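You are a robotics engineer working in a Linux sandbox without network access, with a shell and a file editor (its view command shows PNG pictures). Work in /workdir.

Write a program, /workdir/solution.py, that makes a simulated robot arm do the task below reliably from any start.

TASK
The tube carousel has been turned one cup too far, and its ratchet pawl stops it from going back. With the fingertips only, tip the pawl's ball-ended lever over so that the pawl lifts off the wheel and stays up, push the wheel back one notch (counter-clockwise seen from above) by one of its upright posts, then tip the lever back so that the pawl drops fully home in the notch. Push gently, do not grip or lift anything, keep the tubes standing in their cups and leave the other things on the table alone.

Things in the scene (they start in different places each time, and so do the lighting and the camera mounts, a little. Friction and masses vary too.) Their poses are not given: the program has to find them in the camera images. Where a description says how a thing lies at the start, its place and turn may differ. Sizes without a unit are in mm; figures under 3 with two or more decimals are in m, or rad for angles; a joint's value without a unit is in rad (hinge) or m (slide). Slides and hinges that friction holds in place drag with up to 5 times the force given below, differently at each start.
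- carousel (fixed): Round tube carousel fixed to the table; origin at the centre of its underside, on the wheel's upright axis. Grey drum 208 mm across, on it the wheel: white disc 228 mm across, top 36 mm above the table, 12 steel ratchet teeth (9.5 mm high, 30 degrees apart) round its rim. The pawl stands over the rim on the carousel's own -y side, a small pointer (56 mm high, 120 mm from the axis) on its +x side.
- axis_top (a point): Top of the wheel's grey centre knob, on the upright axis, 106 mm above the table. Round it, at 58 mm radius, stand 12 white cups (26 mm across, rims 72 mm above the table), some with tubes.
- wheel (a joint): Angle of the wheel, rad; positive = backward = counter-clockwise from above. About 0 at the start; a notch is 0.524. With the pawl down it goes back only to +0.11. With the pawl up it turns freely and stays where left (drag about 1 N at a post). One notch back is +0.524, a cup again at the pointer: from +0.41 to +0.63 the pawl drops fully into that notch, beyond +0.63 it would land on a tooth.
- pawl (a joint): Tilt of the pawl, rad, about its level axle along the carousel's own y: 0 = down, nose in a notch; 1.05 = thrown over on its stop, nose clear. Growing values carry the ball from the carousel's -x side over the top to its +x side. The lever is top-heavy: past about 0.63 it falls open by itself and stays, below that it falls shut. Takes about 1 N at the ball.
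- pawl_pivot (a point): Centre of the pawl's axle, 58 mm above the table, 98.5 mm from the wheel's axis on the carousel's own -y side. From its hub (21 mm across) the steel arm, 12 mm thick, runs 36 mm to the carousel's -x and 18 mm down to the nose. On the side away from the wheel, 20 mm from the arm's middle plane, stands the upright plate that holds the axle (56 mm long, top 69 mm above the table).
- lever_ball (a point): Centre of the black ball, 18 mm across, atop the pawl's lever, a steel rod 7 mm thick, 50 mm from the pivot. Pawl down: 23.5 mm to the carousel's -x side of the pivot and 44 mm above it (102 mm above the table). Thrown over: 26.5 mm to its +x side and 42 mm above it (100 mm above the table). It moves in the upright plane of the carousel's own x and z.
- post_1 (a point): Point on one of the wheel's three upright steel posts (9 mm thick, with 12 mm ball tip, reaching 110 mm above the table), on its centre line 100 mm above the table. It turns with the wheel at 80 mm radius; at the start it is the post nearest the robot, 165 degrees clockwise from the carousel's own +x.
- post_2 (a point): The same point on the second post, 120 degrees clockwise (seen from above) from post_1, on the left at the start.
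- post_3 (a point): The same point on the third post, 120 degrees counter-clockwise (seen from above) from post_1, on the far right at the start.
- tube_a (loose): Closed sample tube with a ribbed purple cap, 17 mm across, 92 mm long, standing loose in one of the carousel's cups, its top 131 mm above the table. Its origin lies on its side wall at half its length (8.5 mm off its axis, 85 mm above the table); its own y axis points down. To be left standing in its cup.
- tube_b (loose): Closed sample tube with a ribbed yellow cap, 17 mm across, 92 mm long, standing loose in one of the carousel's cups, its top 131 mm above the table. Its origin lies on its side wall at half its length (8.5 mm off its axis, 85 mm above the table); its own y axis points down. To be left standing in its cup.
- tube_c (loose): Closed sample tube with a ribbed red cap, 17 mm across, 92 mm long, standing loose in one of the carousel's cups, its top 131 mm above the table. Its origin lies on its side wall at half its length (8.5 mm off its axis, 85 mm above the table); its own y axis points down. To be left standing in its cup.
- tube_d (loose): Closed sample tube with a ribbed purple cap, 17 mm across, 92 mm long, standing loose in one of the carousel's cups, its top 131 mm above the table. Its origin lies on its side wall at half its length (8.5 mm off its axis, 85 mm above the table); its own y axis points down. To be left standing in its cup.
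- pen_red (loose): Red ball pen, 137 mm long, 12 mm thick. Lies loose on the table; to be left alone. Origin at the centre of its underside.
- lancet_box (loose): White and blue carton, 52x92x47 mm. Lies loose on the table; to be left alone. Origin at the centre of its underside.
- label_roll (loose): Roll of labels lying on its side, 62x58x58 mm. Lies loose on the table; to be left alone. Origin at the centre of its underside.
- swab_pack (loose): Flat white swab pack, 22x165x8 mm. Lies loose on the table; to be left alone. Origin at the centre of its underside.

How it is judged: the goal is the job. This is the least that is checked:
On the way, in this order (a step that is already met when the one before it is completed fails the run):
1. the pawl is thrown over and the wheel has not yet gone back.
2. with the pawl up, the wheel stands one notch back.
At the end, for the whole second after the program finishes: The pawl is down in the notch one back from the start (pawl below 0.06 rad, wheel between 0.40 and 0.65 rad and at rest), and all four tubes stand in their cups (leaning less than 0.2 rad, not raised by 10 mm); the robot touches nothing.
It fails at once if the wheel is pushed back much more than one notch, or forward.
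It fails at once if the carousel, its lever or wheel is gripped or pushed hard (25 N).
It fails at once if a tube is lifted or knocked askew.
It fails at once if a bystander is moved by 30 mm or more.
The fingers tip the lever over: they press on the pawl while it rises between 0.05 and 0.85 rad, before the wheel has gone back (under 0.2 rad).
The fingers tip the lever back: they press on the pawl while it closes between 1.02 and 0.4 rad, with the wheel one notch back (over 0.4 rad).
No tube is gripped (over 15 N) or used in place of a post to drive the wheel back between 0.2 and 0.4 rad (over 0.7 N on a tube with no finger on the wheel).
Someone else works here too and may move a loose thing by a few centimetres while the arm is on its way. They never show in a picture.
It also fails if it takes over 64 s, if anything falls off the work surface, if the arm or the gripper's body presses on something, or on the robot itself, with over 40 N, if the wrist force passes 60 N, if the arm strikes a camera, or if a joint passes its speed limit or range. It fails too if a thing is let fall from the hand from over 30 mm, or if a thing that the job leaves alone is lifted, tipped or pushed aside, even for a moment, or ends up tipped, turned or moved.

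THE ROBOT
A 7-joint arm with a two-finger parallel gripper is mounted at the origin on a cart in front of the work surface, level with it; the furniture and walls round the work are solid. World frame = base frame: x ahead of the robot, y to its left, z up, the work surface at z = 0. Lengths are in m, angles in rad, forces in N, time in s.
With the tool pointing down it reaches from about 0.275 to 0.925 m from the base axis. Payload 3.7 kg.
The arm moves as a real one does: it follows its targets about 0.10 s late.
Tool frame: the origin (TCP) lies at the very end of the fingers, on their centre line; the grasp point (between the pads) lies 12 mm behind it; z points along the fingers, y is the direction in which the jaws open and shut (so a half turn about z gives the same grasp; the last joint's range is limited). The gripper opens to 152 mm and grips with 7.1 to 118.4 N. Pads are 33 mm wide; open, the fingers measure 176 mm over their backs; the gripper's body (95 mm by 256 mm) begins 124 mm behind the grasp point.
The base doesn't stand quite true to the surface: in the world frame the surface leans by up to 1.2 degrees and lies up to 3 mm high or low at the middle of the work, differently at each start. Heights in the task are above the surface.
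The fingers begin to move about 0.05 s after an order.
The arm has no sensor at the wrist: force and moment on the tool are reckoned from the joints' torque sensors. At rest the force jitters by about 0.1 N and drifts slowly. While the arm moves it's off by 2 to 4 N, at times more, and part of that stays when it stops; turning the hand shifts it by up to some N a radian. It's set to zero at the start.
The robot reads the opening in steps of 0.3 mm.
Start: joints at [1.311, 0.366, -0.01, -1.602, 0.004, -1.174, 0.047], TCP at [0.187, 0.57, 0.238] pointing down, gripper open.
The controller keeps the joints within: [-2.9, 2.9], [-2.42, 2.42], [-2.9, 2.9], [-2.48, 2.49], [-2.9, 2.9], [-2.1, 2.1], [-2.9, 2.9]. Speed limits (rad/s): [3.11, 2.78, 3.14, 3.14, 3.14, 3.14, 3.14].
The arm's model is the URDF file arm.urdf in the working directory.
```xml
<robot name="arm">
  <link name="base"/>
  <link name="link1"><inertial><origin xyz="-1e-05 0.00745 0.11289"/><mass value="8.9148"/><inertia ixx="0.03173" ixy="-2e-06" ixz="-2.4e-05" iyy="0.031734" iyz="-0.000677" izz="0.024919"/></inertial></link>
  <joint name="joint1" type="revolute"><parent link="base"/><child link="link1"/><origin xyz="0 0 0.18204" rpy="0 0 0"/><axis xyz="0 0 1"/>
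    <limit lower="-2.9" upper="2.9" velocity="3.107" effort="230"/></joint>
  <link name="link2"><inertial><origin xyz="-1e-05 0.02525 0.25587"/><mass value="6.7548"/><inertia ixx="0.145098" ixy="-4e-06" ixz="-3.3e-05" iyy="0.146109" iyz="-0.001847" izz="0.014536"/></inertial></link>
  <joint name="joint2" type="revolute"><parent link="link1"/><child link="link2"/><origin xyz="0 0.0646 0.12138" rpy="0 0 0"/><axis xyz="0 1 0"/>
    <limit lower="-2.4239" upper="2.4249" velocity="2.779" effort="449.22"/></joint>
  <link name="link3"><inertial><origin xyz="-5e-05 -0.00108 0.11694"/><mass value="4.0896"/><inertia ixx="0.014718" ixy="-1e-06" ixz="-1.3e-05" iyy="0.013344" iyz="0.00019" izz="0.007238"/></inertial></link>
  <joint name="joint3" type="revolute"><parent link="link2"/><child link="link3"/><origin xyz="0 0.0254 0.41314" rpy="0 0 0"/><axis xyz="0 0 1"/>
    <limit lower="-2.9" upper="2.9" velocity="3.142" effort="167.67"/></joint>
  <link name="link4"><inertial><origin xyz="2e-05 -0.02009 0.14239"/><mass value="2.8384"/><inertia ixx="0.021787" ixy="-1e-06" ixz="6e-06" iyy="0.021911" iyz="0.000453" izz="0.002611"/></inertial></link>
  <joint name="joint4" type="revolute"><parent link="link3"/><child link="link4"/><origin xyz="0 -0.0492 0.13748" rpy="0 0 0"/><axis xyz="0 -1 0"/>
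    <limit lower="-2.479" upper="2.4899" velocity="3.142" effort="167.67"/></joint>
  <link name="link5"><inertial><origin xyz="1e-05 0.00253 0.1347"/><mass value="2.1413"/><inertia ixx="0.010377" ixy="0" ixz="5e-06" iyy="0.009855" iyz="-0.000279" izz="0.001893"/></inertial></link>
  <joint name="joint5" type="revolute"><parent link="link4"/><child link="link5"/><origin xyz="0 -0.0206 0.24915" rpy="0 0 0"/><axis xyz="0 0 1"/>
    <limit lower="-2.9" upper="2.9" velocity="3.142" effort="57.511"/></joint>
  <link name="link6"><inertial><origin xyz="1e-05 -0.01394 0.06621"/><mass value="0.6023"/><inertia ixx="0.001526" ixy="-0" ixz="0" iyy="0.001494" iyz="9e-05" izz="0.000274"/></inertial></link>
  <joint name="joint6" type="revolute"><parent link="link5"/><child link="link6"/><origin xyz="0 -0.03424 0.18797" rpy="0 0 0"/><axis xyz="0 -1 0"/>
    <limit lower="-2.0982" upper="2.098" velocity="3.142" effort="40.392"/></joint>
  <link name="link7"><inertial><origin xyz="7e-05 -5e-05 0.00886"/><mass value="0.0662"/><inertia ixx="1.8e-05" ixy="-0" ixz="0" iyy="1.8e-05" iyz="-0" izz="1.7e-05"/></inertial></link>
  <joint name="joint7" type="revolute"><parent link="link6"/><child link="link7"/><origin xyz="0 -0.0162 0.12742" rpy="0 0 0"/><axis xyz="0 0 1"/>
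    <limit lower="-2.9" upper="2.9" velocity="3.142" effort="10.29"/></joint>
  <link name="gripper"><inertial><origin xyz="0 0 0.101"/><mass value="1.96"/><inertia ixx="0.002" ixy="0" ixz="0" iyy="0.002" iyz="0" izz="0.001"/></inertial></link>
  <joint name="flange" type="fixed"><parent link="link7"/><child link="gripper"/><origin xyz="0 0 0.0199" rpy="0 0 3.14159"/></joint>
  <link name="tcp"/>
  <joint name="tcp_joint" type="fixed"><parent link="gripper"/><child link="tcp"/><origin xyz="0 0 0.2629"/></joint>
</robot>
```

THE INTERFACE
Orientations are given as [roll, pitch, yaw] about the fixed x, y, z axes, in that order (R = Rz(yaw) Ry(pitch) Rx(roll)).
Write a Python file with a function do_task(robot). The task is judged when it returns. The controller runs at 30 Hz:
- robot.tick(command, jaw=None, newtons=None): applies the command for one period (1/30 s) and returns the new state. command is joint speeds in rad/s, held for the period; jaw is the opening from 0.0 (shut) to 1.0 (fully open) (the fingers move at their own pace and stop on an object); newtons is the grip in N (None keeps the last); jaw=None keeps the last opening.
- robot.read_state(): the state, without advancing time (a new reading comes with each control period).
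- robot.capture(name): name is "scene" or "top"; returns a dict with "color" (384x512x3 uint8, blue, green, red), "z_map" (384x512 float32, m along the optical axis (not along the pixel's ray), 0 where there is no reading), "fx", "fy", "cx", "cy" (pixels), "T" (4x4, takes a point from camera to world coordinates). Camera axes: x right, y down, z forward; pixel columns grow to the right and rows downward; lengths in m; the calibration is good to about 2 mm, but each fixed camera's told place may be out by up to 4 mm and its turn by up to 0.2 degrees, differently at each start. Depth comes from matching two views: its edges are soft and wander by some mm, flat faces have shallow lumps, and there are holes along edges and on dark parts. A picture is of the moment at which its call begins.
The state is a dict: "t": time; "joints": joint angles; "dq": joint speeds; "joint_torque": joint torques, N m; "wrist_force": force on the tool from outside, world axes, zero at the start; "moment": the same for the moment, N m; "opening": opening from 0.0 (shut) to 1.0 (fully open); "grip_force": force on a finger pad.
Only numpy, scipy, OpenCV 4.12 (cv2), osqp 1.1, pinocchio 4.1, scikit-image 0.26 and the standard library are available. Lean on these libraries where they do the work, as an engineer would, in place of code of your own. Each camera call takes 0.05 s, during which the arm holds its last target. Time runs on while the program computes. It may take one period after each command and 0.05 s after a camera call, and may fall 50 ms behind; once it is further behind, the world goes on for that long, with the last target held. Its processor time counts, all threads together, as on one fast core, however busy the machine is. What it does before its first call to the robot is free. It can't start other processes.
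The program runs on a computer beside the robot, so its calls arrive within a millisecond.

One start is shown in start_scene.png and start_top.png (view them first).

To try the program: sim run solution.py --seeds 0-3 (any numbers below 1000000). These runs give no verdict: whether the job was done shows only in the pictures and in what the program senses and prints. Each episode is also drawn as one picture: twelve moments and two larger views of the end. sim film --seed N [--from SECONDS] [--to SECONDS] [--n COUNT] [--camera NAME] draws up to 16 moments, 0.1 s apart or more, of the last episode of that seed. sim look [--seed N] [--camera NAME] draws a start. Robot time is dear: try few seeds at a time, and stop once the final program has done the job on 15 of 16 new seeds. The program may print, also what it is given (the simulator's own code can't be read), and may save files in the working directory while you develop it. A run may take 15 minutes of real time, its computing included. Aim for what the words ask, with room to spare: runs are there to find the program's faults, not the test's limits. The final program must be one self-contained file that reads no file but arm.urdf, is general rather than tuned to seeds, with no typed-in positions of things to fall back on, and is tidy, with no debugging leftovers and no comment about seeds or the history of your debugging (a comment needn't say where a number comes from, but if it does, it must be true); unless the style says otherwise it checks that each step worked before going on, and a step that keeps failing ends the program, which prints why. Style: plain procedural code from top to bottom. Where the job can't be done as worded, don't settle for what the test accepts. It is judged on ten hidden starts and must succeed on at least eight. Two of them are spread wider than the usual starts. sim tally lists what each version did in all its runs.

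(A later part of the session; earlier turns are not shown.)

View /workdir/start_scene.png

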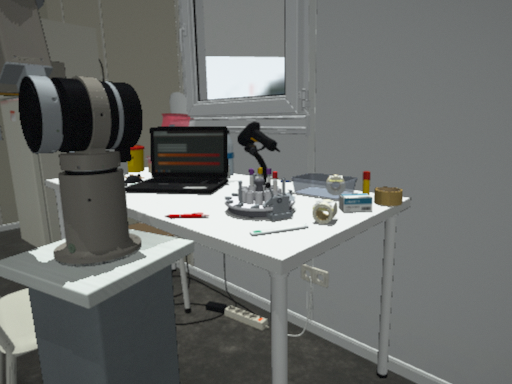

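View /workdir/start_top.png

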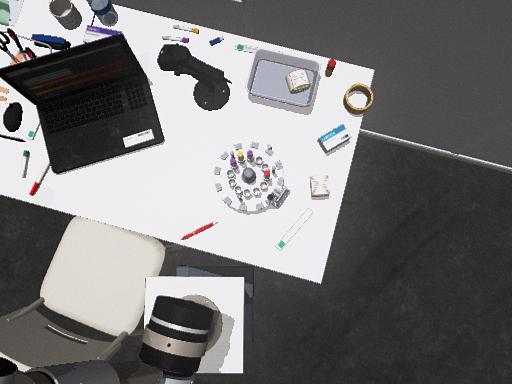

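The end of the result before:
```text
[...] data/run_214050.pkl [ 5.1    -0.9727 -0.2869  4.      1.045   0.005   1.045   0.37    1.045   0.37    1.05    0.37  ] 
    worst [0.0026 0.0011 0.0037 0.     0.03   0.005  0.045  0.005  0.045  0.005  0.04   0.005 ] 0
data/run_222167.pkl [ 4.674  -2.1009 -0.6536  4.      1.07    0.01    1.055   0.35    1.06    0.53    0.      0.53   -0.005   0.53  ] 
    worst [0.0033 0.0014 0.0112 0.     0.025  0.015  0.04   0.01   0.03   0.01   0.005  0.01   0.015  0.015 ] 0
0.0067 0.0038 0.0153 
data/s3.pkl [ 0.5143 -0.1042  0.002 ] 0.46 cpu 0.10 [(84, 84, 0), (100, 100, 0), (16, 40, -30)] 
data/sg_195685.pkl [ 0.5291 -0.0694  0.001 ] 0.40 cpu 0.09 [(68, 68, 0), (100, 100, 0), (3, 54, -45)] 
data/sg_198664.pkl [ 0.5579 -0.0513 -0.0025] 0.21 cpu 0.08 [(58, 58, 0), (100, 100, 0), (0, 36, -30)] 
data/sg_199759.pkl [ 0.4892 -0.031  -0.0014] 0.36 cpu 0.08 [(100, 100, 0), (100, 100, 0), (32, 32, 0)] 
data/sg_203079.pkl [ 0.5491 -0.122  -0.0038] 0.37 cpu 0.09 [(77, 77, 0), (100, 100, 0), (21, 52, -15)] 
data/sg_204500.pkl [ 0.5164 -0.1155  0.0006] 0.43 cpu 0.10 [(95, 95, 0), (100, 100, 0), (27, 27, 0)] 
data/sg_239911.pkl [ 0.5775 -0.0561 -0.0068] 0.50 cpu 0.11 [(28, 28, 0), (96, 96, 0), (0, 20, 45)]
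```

```bash
cd /workdir; ls -tr data/sg_* | grep -n -E "239911|195685"; n=$(ls -tr data/sg_* | grep -n 239911 | cut -d: -f1); for s in $((298+n)) $((299+n)) $((300+n)); do f=$(sim look --seed $s --camera top | awk '{print $2}'); python3 -c "
import cv2,pickle,numpy as np
print($s,np.abs(cv2.imread('$f').astype(float)-pickle.load(open('data/sg_239911.pkl','rb'))['top'][0]['color']).mean())"; done
```

```text
7:data/sg_195685.pkl
8:data/sg_239911.pkl
306 31.396421644422745
307 0.0
308 25.56317816840278
```

```bash
cd /workdir; sim run solution.py --seeds 307,2006; sim film --seed 307 --from 33 --to 38 --n 4 --camera scene
```

```text
seed 307: ran (42.18 s, 0.37 s of it while the program computed)
  peaks (forces smoothed over 0.04 s; joint_speed as a share of its limit): {'wrist_N': 5.09, 'joint_speed': 0.65}
  printed:
     12.0 s: pawl 1.030, wheel 0.000
     21.6 s: pawl 1.035, wheel 0.410
     30.3 s: pawl 1.035, wheel 0.535
     40.7 s: pawl 0.000, wheel 0.535
    done: the wheel is one notch back, the pawl is home and the tubes stand
seed 2006: ran (40.84 s, 0.36 s of it while the program computed)
  peaks (forces smoothed over 0.04 s; joint_speed as a share of its limit): {'wrist_N': 6.42, 'joint_speed': 0.65}
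  printed:
     11.6 s: pawl 1.045, wheel 0.005
     20.5 s: pawl 1.050, wheel 0.395
     28.7 s: pawl 1.050, wheel 0.525
     39.4 s: pawl 0.000, wheel 0.525
    done: the wheel is one notch back, the pawl is home and the tubes stand
seed 307 drawn, picture: /workdir/pics/film_51_307.png
seed 2006 drawn, picture: /workdir/pics/film_51_2006.png
2 run
picture: /workdir/pics/part_0_307.png
```

View /workdir/pics/part_0_307.png

```bash
cd /workdir; sed -n '/^def take_view/,/^def fit_carousel/p' solution.py | sed -n '1,45p;85,140p'; sim run solution.py --seeds 5000-5007 | grep -v drawn
```

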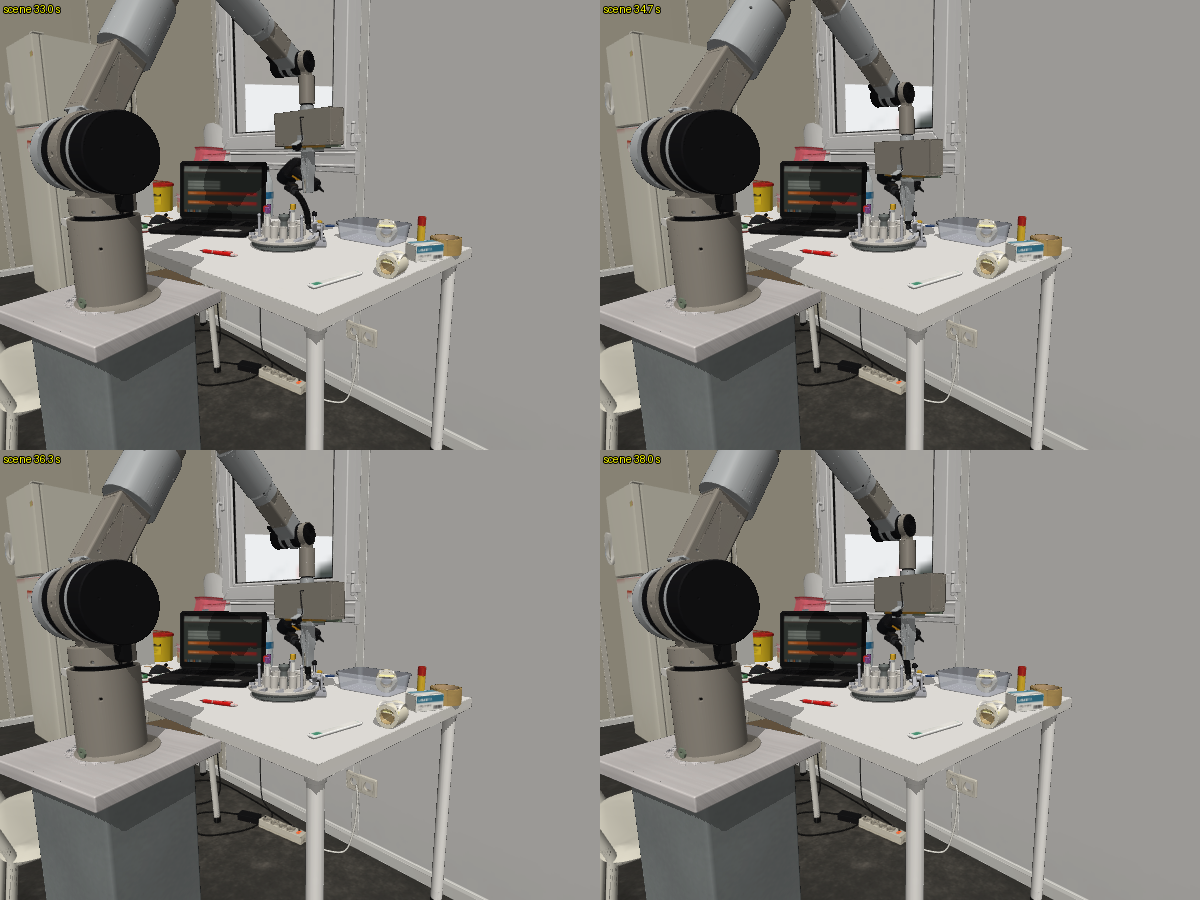

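```text
def take_view(robot, shots=3):
    """Average a few top pictures, stretch their colours to 0..1, add a point cloud and pixel heights."""
    pictures = [robot.capture("top") for _ in range(shots)]
    view = dict(pictures[0])
    color = np.mean([p["color"] for p in pictures], axis=0, dtype=np.float32)
    darkest, lightest = np.percentile(color[::3, ::3], [1, 95], axis=(0, 1))
    view["color"] = np.clip((color - darkest) / (lightest - darkest), 0, 1).astype(np.float32)
    depths = np.array([p["z_map"] for p in pictures])
    depth = depths.sum(0) / np.maximum((depths > 0).sum(0), 1)
    rows, cols = np.nonzero(depth)
    view["cloud"] = view["T"][:3, 3] + rays(view, cols, rows) * depth[rows, cols, None]
    heights = np.full(depth.shape, -np.inf)
    heights[rows, cols] = view["cloud"][:, 2]
    # Holes take their highest neighbour's height.
    view["heights"] = np.where(depth > 0, heights, ndimage.maximum_filter(heights, 5)).clip(-0.1)
    return view


def rays(view, cols, rows):
    x, y = (cols - view["cx"]) / view["fx"], (rows - view["cy"]) / view["fy"]
    return np.stack([x, y, np.ones_like(x)], -1) @ view["T"][:3, :3].T


def project(view, points):
    """Pixel [column, row] of world points."""
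    p = (points - view["T"][:3, 3]) @ view["T"][:3, :3]
    return p[..., :2] / p[..., 2:] * [view["fx"], view["fy"]] + [view["cx"], view["cy"]]


def back_project(view, frame, pixels, height):
    """Local points at the given height that are seen at these pixels."""
    eye = frame.actInv(view["T"][:3, 3].copy())
    along = rays(view, pixels[..., 0], pixels[..., 1]) @ frame.rotation
    return eye + along * (height - eye[2]) / along[..., 2:]


def sample(image, pixels):
    return ndimage.map_coordinates(image, [pixels[..., 1], pixels[..., 0]], order=1, mode="nearest")


def pixels_round(pixel, reach, step):
    """A square grid of [column, row] positions centred on a pixel."""
    axis = np.arange(-reach, reach + step / 2, step)
    return pixel + np.stack(np.meshgrid(axis, axis), -1).reshape(-1, 2)


def find_caps(view, frame):
    """Local positions of the caps: the most strongly coloured spots on the ring of cups."""
    chroma = cv2.morphologyEx(np.ptp(view["color"], axis=-1), cv2.MORPH_TOPHAT, np.ones((11, 11)))
    smooth = cv2.GaussianBlur(chroma, (0, 0), 1.3)
    rows, cols = np.nonzero((smooth == cv2.dilate(smooth, np.ones((9, 9)))) & (smooth > 0.11))
    peaks = np.column_stack([cols, rows])[np.argsort(-smooth[rows, cols])]
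    radii = np.linalg.norm(back_project(view, frame, peaks, CAP_HEIGHT)[:, :2], axis=1)
    centres = []
    for peak in peaks[np.abs(radii - CUP_RADIUS) < 0.018][:TUBES]:
        patch = pixels_round(peak, 4, 1)
        values = sample(chroma, patch)
        centres.append(np.average(patch, axis=0, weights=np.clip(values / values.max() - 0.35, 0, 0.4)))
    return back_project(view, frame, np.reshape(centres, (-1, 2)), CAP_HEIGHT)


def roundness(grey, centres, radius):
    """Near 1 where a disc of this radius (pixels) is darker than its surroundings on all sides."""
    spokes = polar(1.0, np.arange(24) * np.pi / 12, 0)[:, :2]
    inside = sample(grey, centres[:, None] + (radius - 0.8) * spokes)
    outside = sample(grey, centres[:, None] + (radius + 0.8) * spokes)
    return np.tanh((outside - inside) / 0.2).mean(1)


def find_ball(view, frame, places):
    """Pixel of the lever's ball, which is near one of the local `places`; None if not seen.

    Glare can turn the ball grey, so it is told by its height and its round outline."""
    points = to_world(frame, places)
    top = points[:, 2].mean() + BALL_RADIUS
    misfit = np.abs(ndimage.uniform_filter(view["heights"], 3) - top)
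    likely = np.unique(np.round(project(view, points)), axis=0)
    likely = likely[sample(misfit, likely) < 0.05]
    if len(likely) == 0:
        return None
    radius = BALL_RADIUS * view["fx"] / np.linalg.norm(points.mean(0) - view["T"][:3, 3])
    grey = view["color"].mean(-1)
    grid = np.unique(np.vstack([pixels_round(pixel, 3, 0.5) for pixel in likely]), axis=0)
    pixel = grid[(roundness(grey, grid, radius) - sample(misfit, grid) / 0.1).argmax()]
    grid = pixels_round(pixel, 0.6, 0.05)
    scores = roundness(grey, grid, radius)
    return grid[scores.argmax()] if scores.max() > 0.4 else None


def fit_carousel(view, centre):
seed 5000: ran (41.37 s, 0.42 s of it while the program computed)
  peaks (forces smoothed over 0.04 s; joint_speed as a share of its limit): {'wrist_N': 5.61, 'joint_speed': 0.45}
  printed:
     11.9 s: pawl 1.050, wheel -0.005
     21.2 s: pawl 1.045, wheel 0.410
     29.5 s: pawl 1.050, wheel 0.520
     39.9 s: pawl 0.000, wheel 0.520
    done: the wheel is one notch back, the pawl is home and the tubes stand
seed 5001: ran (41.83 s, 0.38 s of it while the program computed)
  peaks (forces smoothed over 0.04 s; joint_speed as a share of its limit): {'wrist_N': 3.37, 'joint_speed': 0.66}
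  printed:
     11.9 s: pawl 1.030, wheel 0.000
     21.2 s: pawl 1.025, wheel 0.420
     29.6 s: pawl 1.030, wheel 0.520
     40.4 s: pawl -0.005, wheel 0.520
    done: the wheel is one notch back, the pawl is home and the tubes stand
seed 5002: ran (41.75 s, 0.43 s of it while the program computed)
  peaks (forces smoothed over 0.04 s; joint_speed as a share of its limit): {'wrist_N': 3.24, 'joint_speed': 0.62}
  printed:
     11.9 s: pawl 1.050, wheel 0.005
     21.0 s: pawl 1.050, wheel 0.365
     29.4 s: pawl 1.050, wheel 0.535
     40.3 s: pawl 0.005, wheel 0.535
    done: the wheel is one notch back, the pawl is home and the tubes stand
seed 5003: ran (41.53 s, 0.41 s of it while the program computed)
  peaks (forces smoothed over 0.04 s; joint_speed as a share of its limit): {'wrist_N': 3.27, 'joint_speed': 0.67}
  printed:
     12.1 s: pawl 1.045, wheel 0.010
     21.1 s: pawl 1.045, wheel 0.420
     29.3 s: pawl 1.040, wheel 0.520
     40.1 s: pawl 0.005, wheel 0.520
    done: the wheel is one notch back, the pawl is home and the tubes stand
seed 5004: ran (41.33 s, 0.32 s of it while the program computed)
  peaks (forces smoothed over 0.04 s; joint_speed as a share of its limit): {'wrist_N': 5.17, 'joint_speed': 0.66}
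  printed:
     11.7 s: pawl 1.035, wheel 0.005
     21.1 s: pawl 1.045, wheel 0.375
     29.6 s: pawl 1.045, wheel 0.530
     39.9 s: pawl 0.000, wheel 0.525
    done: the wheel is one notch back, the pawl is home and the tubes stand
seed 5005: ran (40.62 s, 0.27 s of it while the program computed)
  peaks (forces smoothed over 0.04 s; joint_speed as a share of its limit): {'wrist_N': 3.51, 'joint_speed': 0.69}
  printed:
     11.5 s: pawl 1.055, wheel 0.005
     20.5 s: pawl 1.060, wheel 0.425
     28.5 s: pawl 1.055, wheel 0.520
     39.2 s: pawl 0.005, wheel 0.520
    done: the wheel is one notch back, the pawl is home and the tubes stand
seed 5006: ran (41.58 s, 0.33 s of it while the program computed)
  peaks (forces smoothed over 0.04 s; joint_speed as a share of its limit): {'wrist_N': 4.46, 'joint_speed': 0.62}
  printed:
     12.0 s: pawl 1.015, wheel 0.000
     21.1 s: pawl 1.020, wheel 0.380
     29.4 s: pawl 1.015, wheel 0.520
     40.1 s: pawl 0.000, wheel 0.520
    done: the wheel is one notch back, the pawl is home and the tubes stand
seed 5007: ran (41.75 s, 0.33 s of it while the program computed)
  peaks (forces smoothed over 0.04 s; joint_speed as a share of its limit): {'wrist_N': 6.07, 'joint_speed': 0.7}
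  printed:
     11.8 s: pawl 1.025, wheel -0.010
     21.0 s: pawl 1.025, wheel 0.355
     29.5 s: pawl 1.025, wheel 0.570
     40.3 s: pawl -0.010, wheel 0.570
    done: the wheel is one notch back, the pawl is home and the tubes stand
8 run
```

```bash
cd /workdir; sim run solution.py --seeds 5008-5015 | grep -v -E "drawn|printed"; python3 - <<'E'
import cv2,glob,numpy as np
ims=[cv2.resize(cv2.imread(glob.glob('pics/film_*_%d.png'%s)[0])[740:980,170:450],None,fx=1.75,fy=1.75,interpolation=cv2.INTER_CUBIC) for s in range(5000,5016)]
cv2.imwrite('o.png',np.vstack([np.hstack(ims[i:i+4]) for i in range(0,16,4)]))
E
sim tally solution.py | tail -30
```

View /workdir/o.png

```text
seed 5008: ran (41.89 s, 0.38 s of it while the program computed)
  peaks (forces smoothed over 0.04 s; joint_speed as a share of its limit): {'wrist_N': 3.26, 'joint_speed': 0.65}
     11.9 s: pawl 1.040, wheel 0.010
     21.4 s: pawl 1.045, wheel 0.415
     29.8 s: pawl 1.045, wheel 0.520
     40.4 s: pawl -0.010, wheel 0.520
    done: the wheel is one notch back, the pawl is home and the tubes stand
seed 5009: ran (40.6 s, 0.38 s of it while the program computed)
  peaks (forces smoothed over 0.04 s; joint_speed as a share of its limit): {'wrist_N': 4.07, 'joint_speed': 0.68}
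     11.6 s: pawl 1.035, wheel 0.005
     20.6 s: pawl 1.035, wheel 0.455
     28.6 s: pawl 1.035, wheel 0.520
     39.1 s: pawl 0.000, wheel 0.520
    done: the wheel is one notch back, the pawl is home and the tubes stand
seed 5010: ran (40.93 s, 0.34 s of it while the program computed)
  peaks (forces smoothed over 0.04 s; joint_speed as a share of its limit): {'wrist_N': 5.33, 'joint_speed': 0.69}
     11.7 s: pawl 1.040, wheel 0.005
     20.7 s: pawl 1.045, wheel 0.410
     28.9 s: pawl 1.040, wheel 0.520
     39.5 s: pawl 0.000, wheel 0.520
    done: the wheel is one notch back, the pawl is home and the tubes stand
seed 5011: ran (40.61 s, 0.39 s of it while the program computed)
  peaks (forces smoothed over 0.04 s; joint_speed as a share of its limit): {'wrist_N': 5.14, 'joint_speed': 0.64}
     11.5 s: pawl 1.035, wheel 0.000
     20.4 s: pawl 1.035, wheel 0.390
     28.6 s: pawl 1.040, wheel 0.525
     39.2 s: pawl -0.005, wheel 0.520
    done: the wheel is one notch back, the pawl is home and the tubes stand
seed 5012: ran (41.18 s, 0.29 s of it while the program computed)
  peaks (forces smoothed over 0.04 s; joint_speed as a share of its limit): {'wrist_N': 3.35, 'joint_speed': 0.65}
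     11.6 s: pawl 1.035, wheel -0.010
     20.7 s: pawl 1.030, wheel 0.385
     29.0 s: pawl 1.035, wheel 0.525
     39.7 s: pawl 0.000, wheel 0.525
    done: the wheel is one notch back, the pawl is home and the tubes stand
seed 5013: ran (33.57 s, 0.28 s of it while the program computed)
  peaks (forces smoothed over 0.04 s; joint_speed as a share of its limit): {'wrist_N': 3.18, 'joint_speed': 0.68}
     12.1 s: pawl 1.010, wheel 0.005
     21.4 s: pawl 1.030, wheel 0.500
     32.1 s: pawl 0.000, wheel 0.500
    done: the wheel is one notch back, the pawl is home and the tubes stand
seed 5014: ran (40.64 s, 0.29 s of it while the program computed)
  peaks (forces smoothed over 0.04 s; joint_speed as a share of its limit): {'wrist_N': 5.46, 'joint_speed': 0.7}
     11.7 s: pawl 1.010, wheel 0.000
     20.6 s: pawl 1.015, wheel 0.425
     28.7 s: pawl 1.010, wheel 0.525
     39.2 s: pawl 0.005, wheel 0.525
    done: the wheel is one notch back, the pawl is home and the tubes stand
seed 5015: ran (42.28 s, 0.33 s of it while the program computed)
  peaks (forces smoothed over 0.04 s; joint_speed as a share of its limit): {'wrist_N': 6.75, 'joint_speed': 0.67}
     12.1 s: pawl 1.030, wheel 0.005
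     21.5 s: pawl 1.035, wheel 0.400
     30.0 s: pawl 1.035, wheel 0.555
     40.8 s: pawl 0.000, wheel 0.555
    done: the wheel is one notch back, the pawl is home and the tubes stand
8 run
version 1, grab.py: 6 runs, on seeds 0-5; peak wrist force 0 N, highest fall 0 mm, largest shift of a thing to be left alone 0 mm
version 2, probe.py: 1 runs, on seeds 0; peak wrist force 3 N, highest fall 0 mm, largest shift of a thing to be left alone 0 mm
version 3, dev.py: 1 runs, on seeds 3; peak wrist force 3 N, highest fall 0 mm, largest shift of a thing to be left alone 0 mm
version 4, dev.py: 4 runs, on seeds 100-103; peak wrist force 13 N, highest fall 0 mm, largest shift of a thing to be left alone 0 mm
version 5, dev.py: 2 runs, on seeds 100,102; peak wrist force 7 N, highest fall 0 mm, largest shift of a thing to be left alone 0 mm
version 6, devA.py: 1 runs, on seeds 101; peak wrist force 7 N, highest fall 0 mm, largest shift of a thing to be left alone 0 mm
version 7, devB.py: 1 runs, on seeds 103; peak wrist force 4 N, highest fall 0 mm, largest shift of a thing to be left alone 0 mm
version 8, solution.py: 8 runs, on seeds 2000-2007; peak wrist force 6 N, highest fall 0 mm, largest shift of a thing to be left alone 0 mm
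version 9, dev.py: 1 runs, on seeds 2006; peak wrist force 6 N, highest fall 0 mm, largest shift of a thing to be left alone 0 mm
version 10, grab.py: 24 runs, on seeds 300-323; peak wrist force 0 N, highest fall 0 mm, largest shift of a thing to be left alone 0 mm
version 11, solution.py as it stands: 18 runs, on seeds 307,2006,5000-5015; peak wrist force 7 N, highest fall 0 mm, largest shift of a thing to be left alone 0 mm
```

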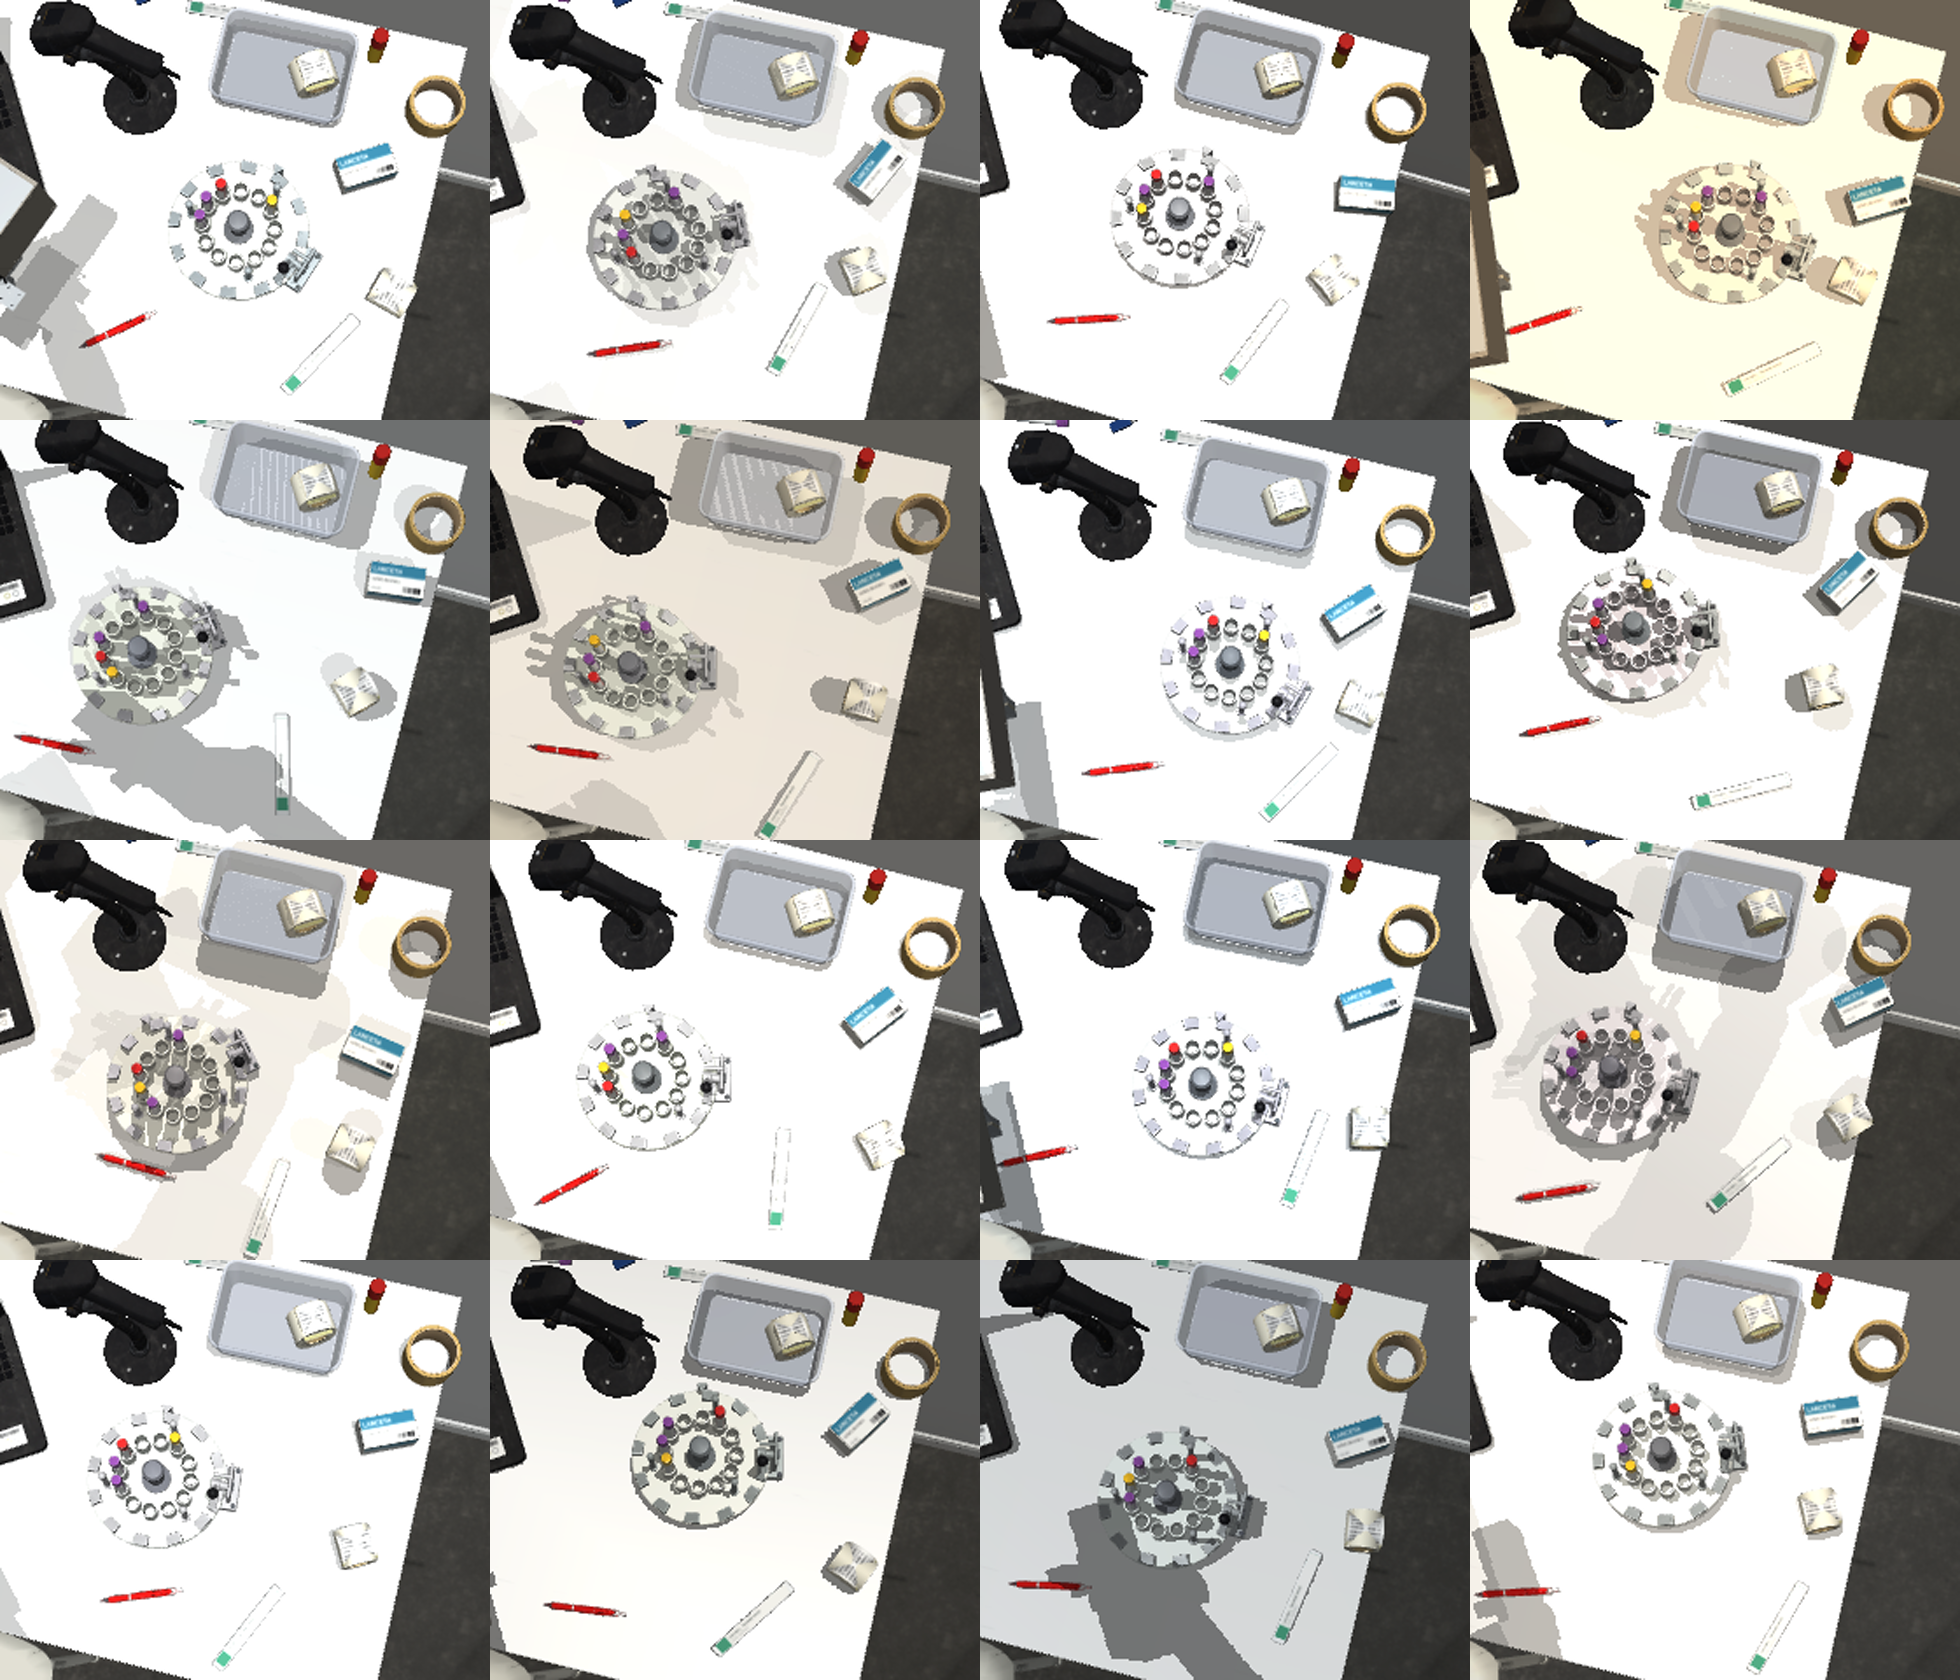

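```bash
cd /workdir; rm -rf data __pycache__ an.py chk.py dbg.py dev*.py grab.py off.py per.py probe.py rob.* sol_v1.py t[123].py tail.py v.py v[234].py o*.png log.txt; ls; wc -l solution.py
```

```text
arm.urdf
pics
solution.py
start_scene.png
start_top.png
484 solution.py
```

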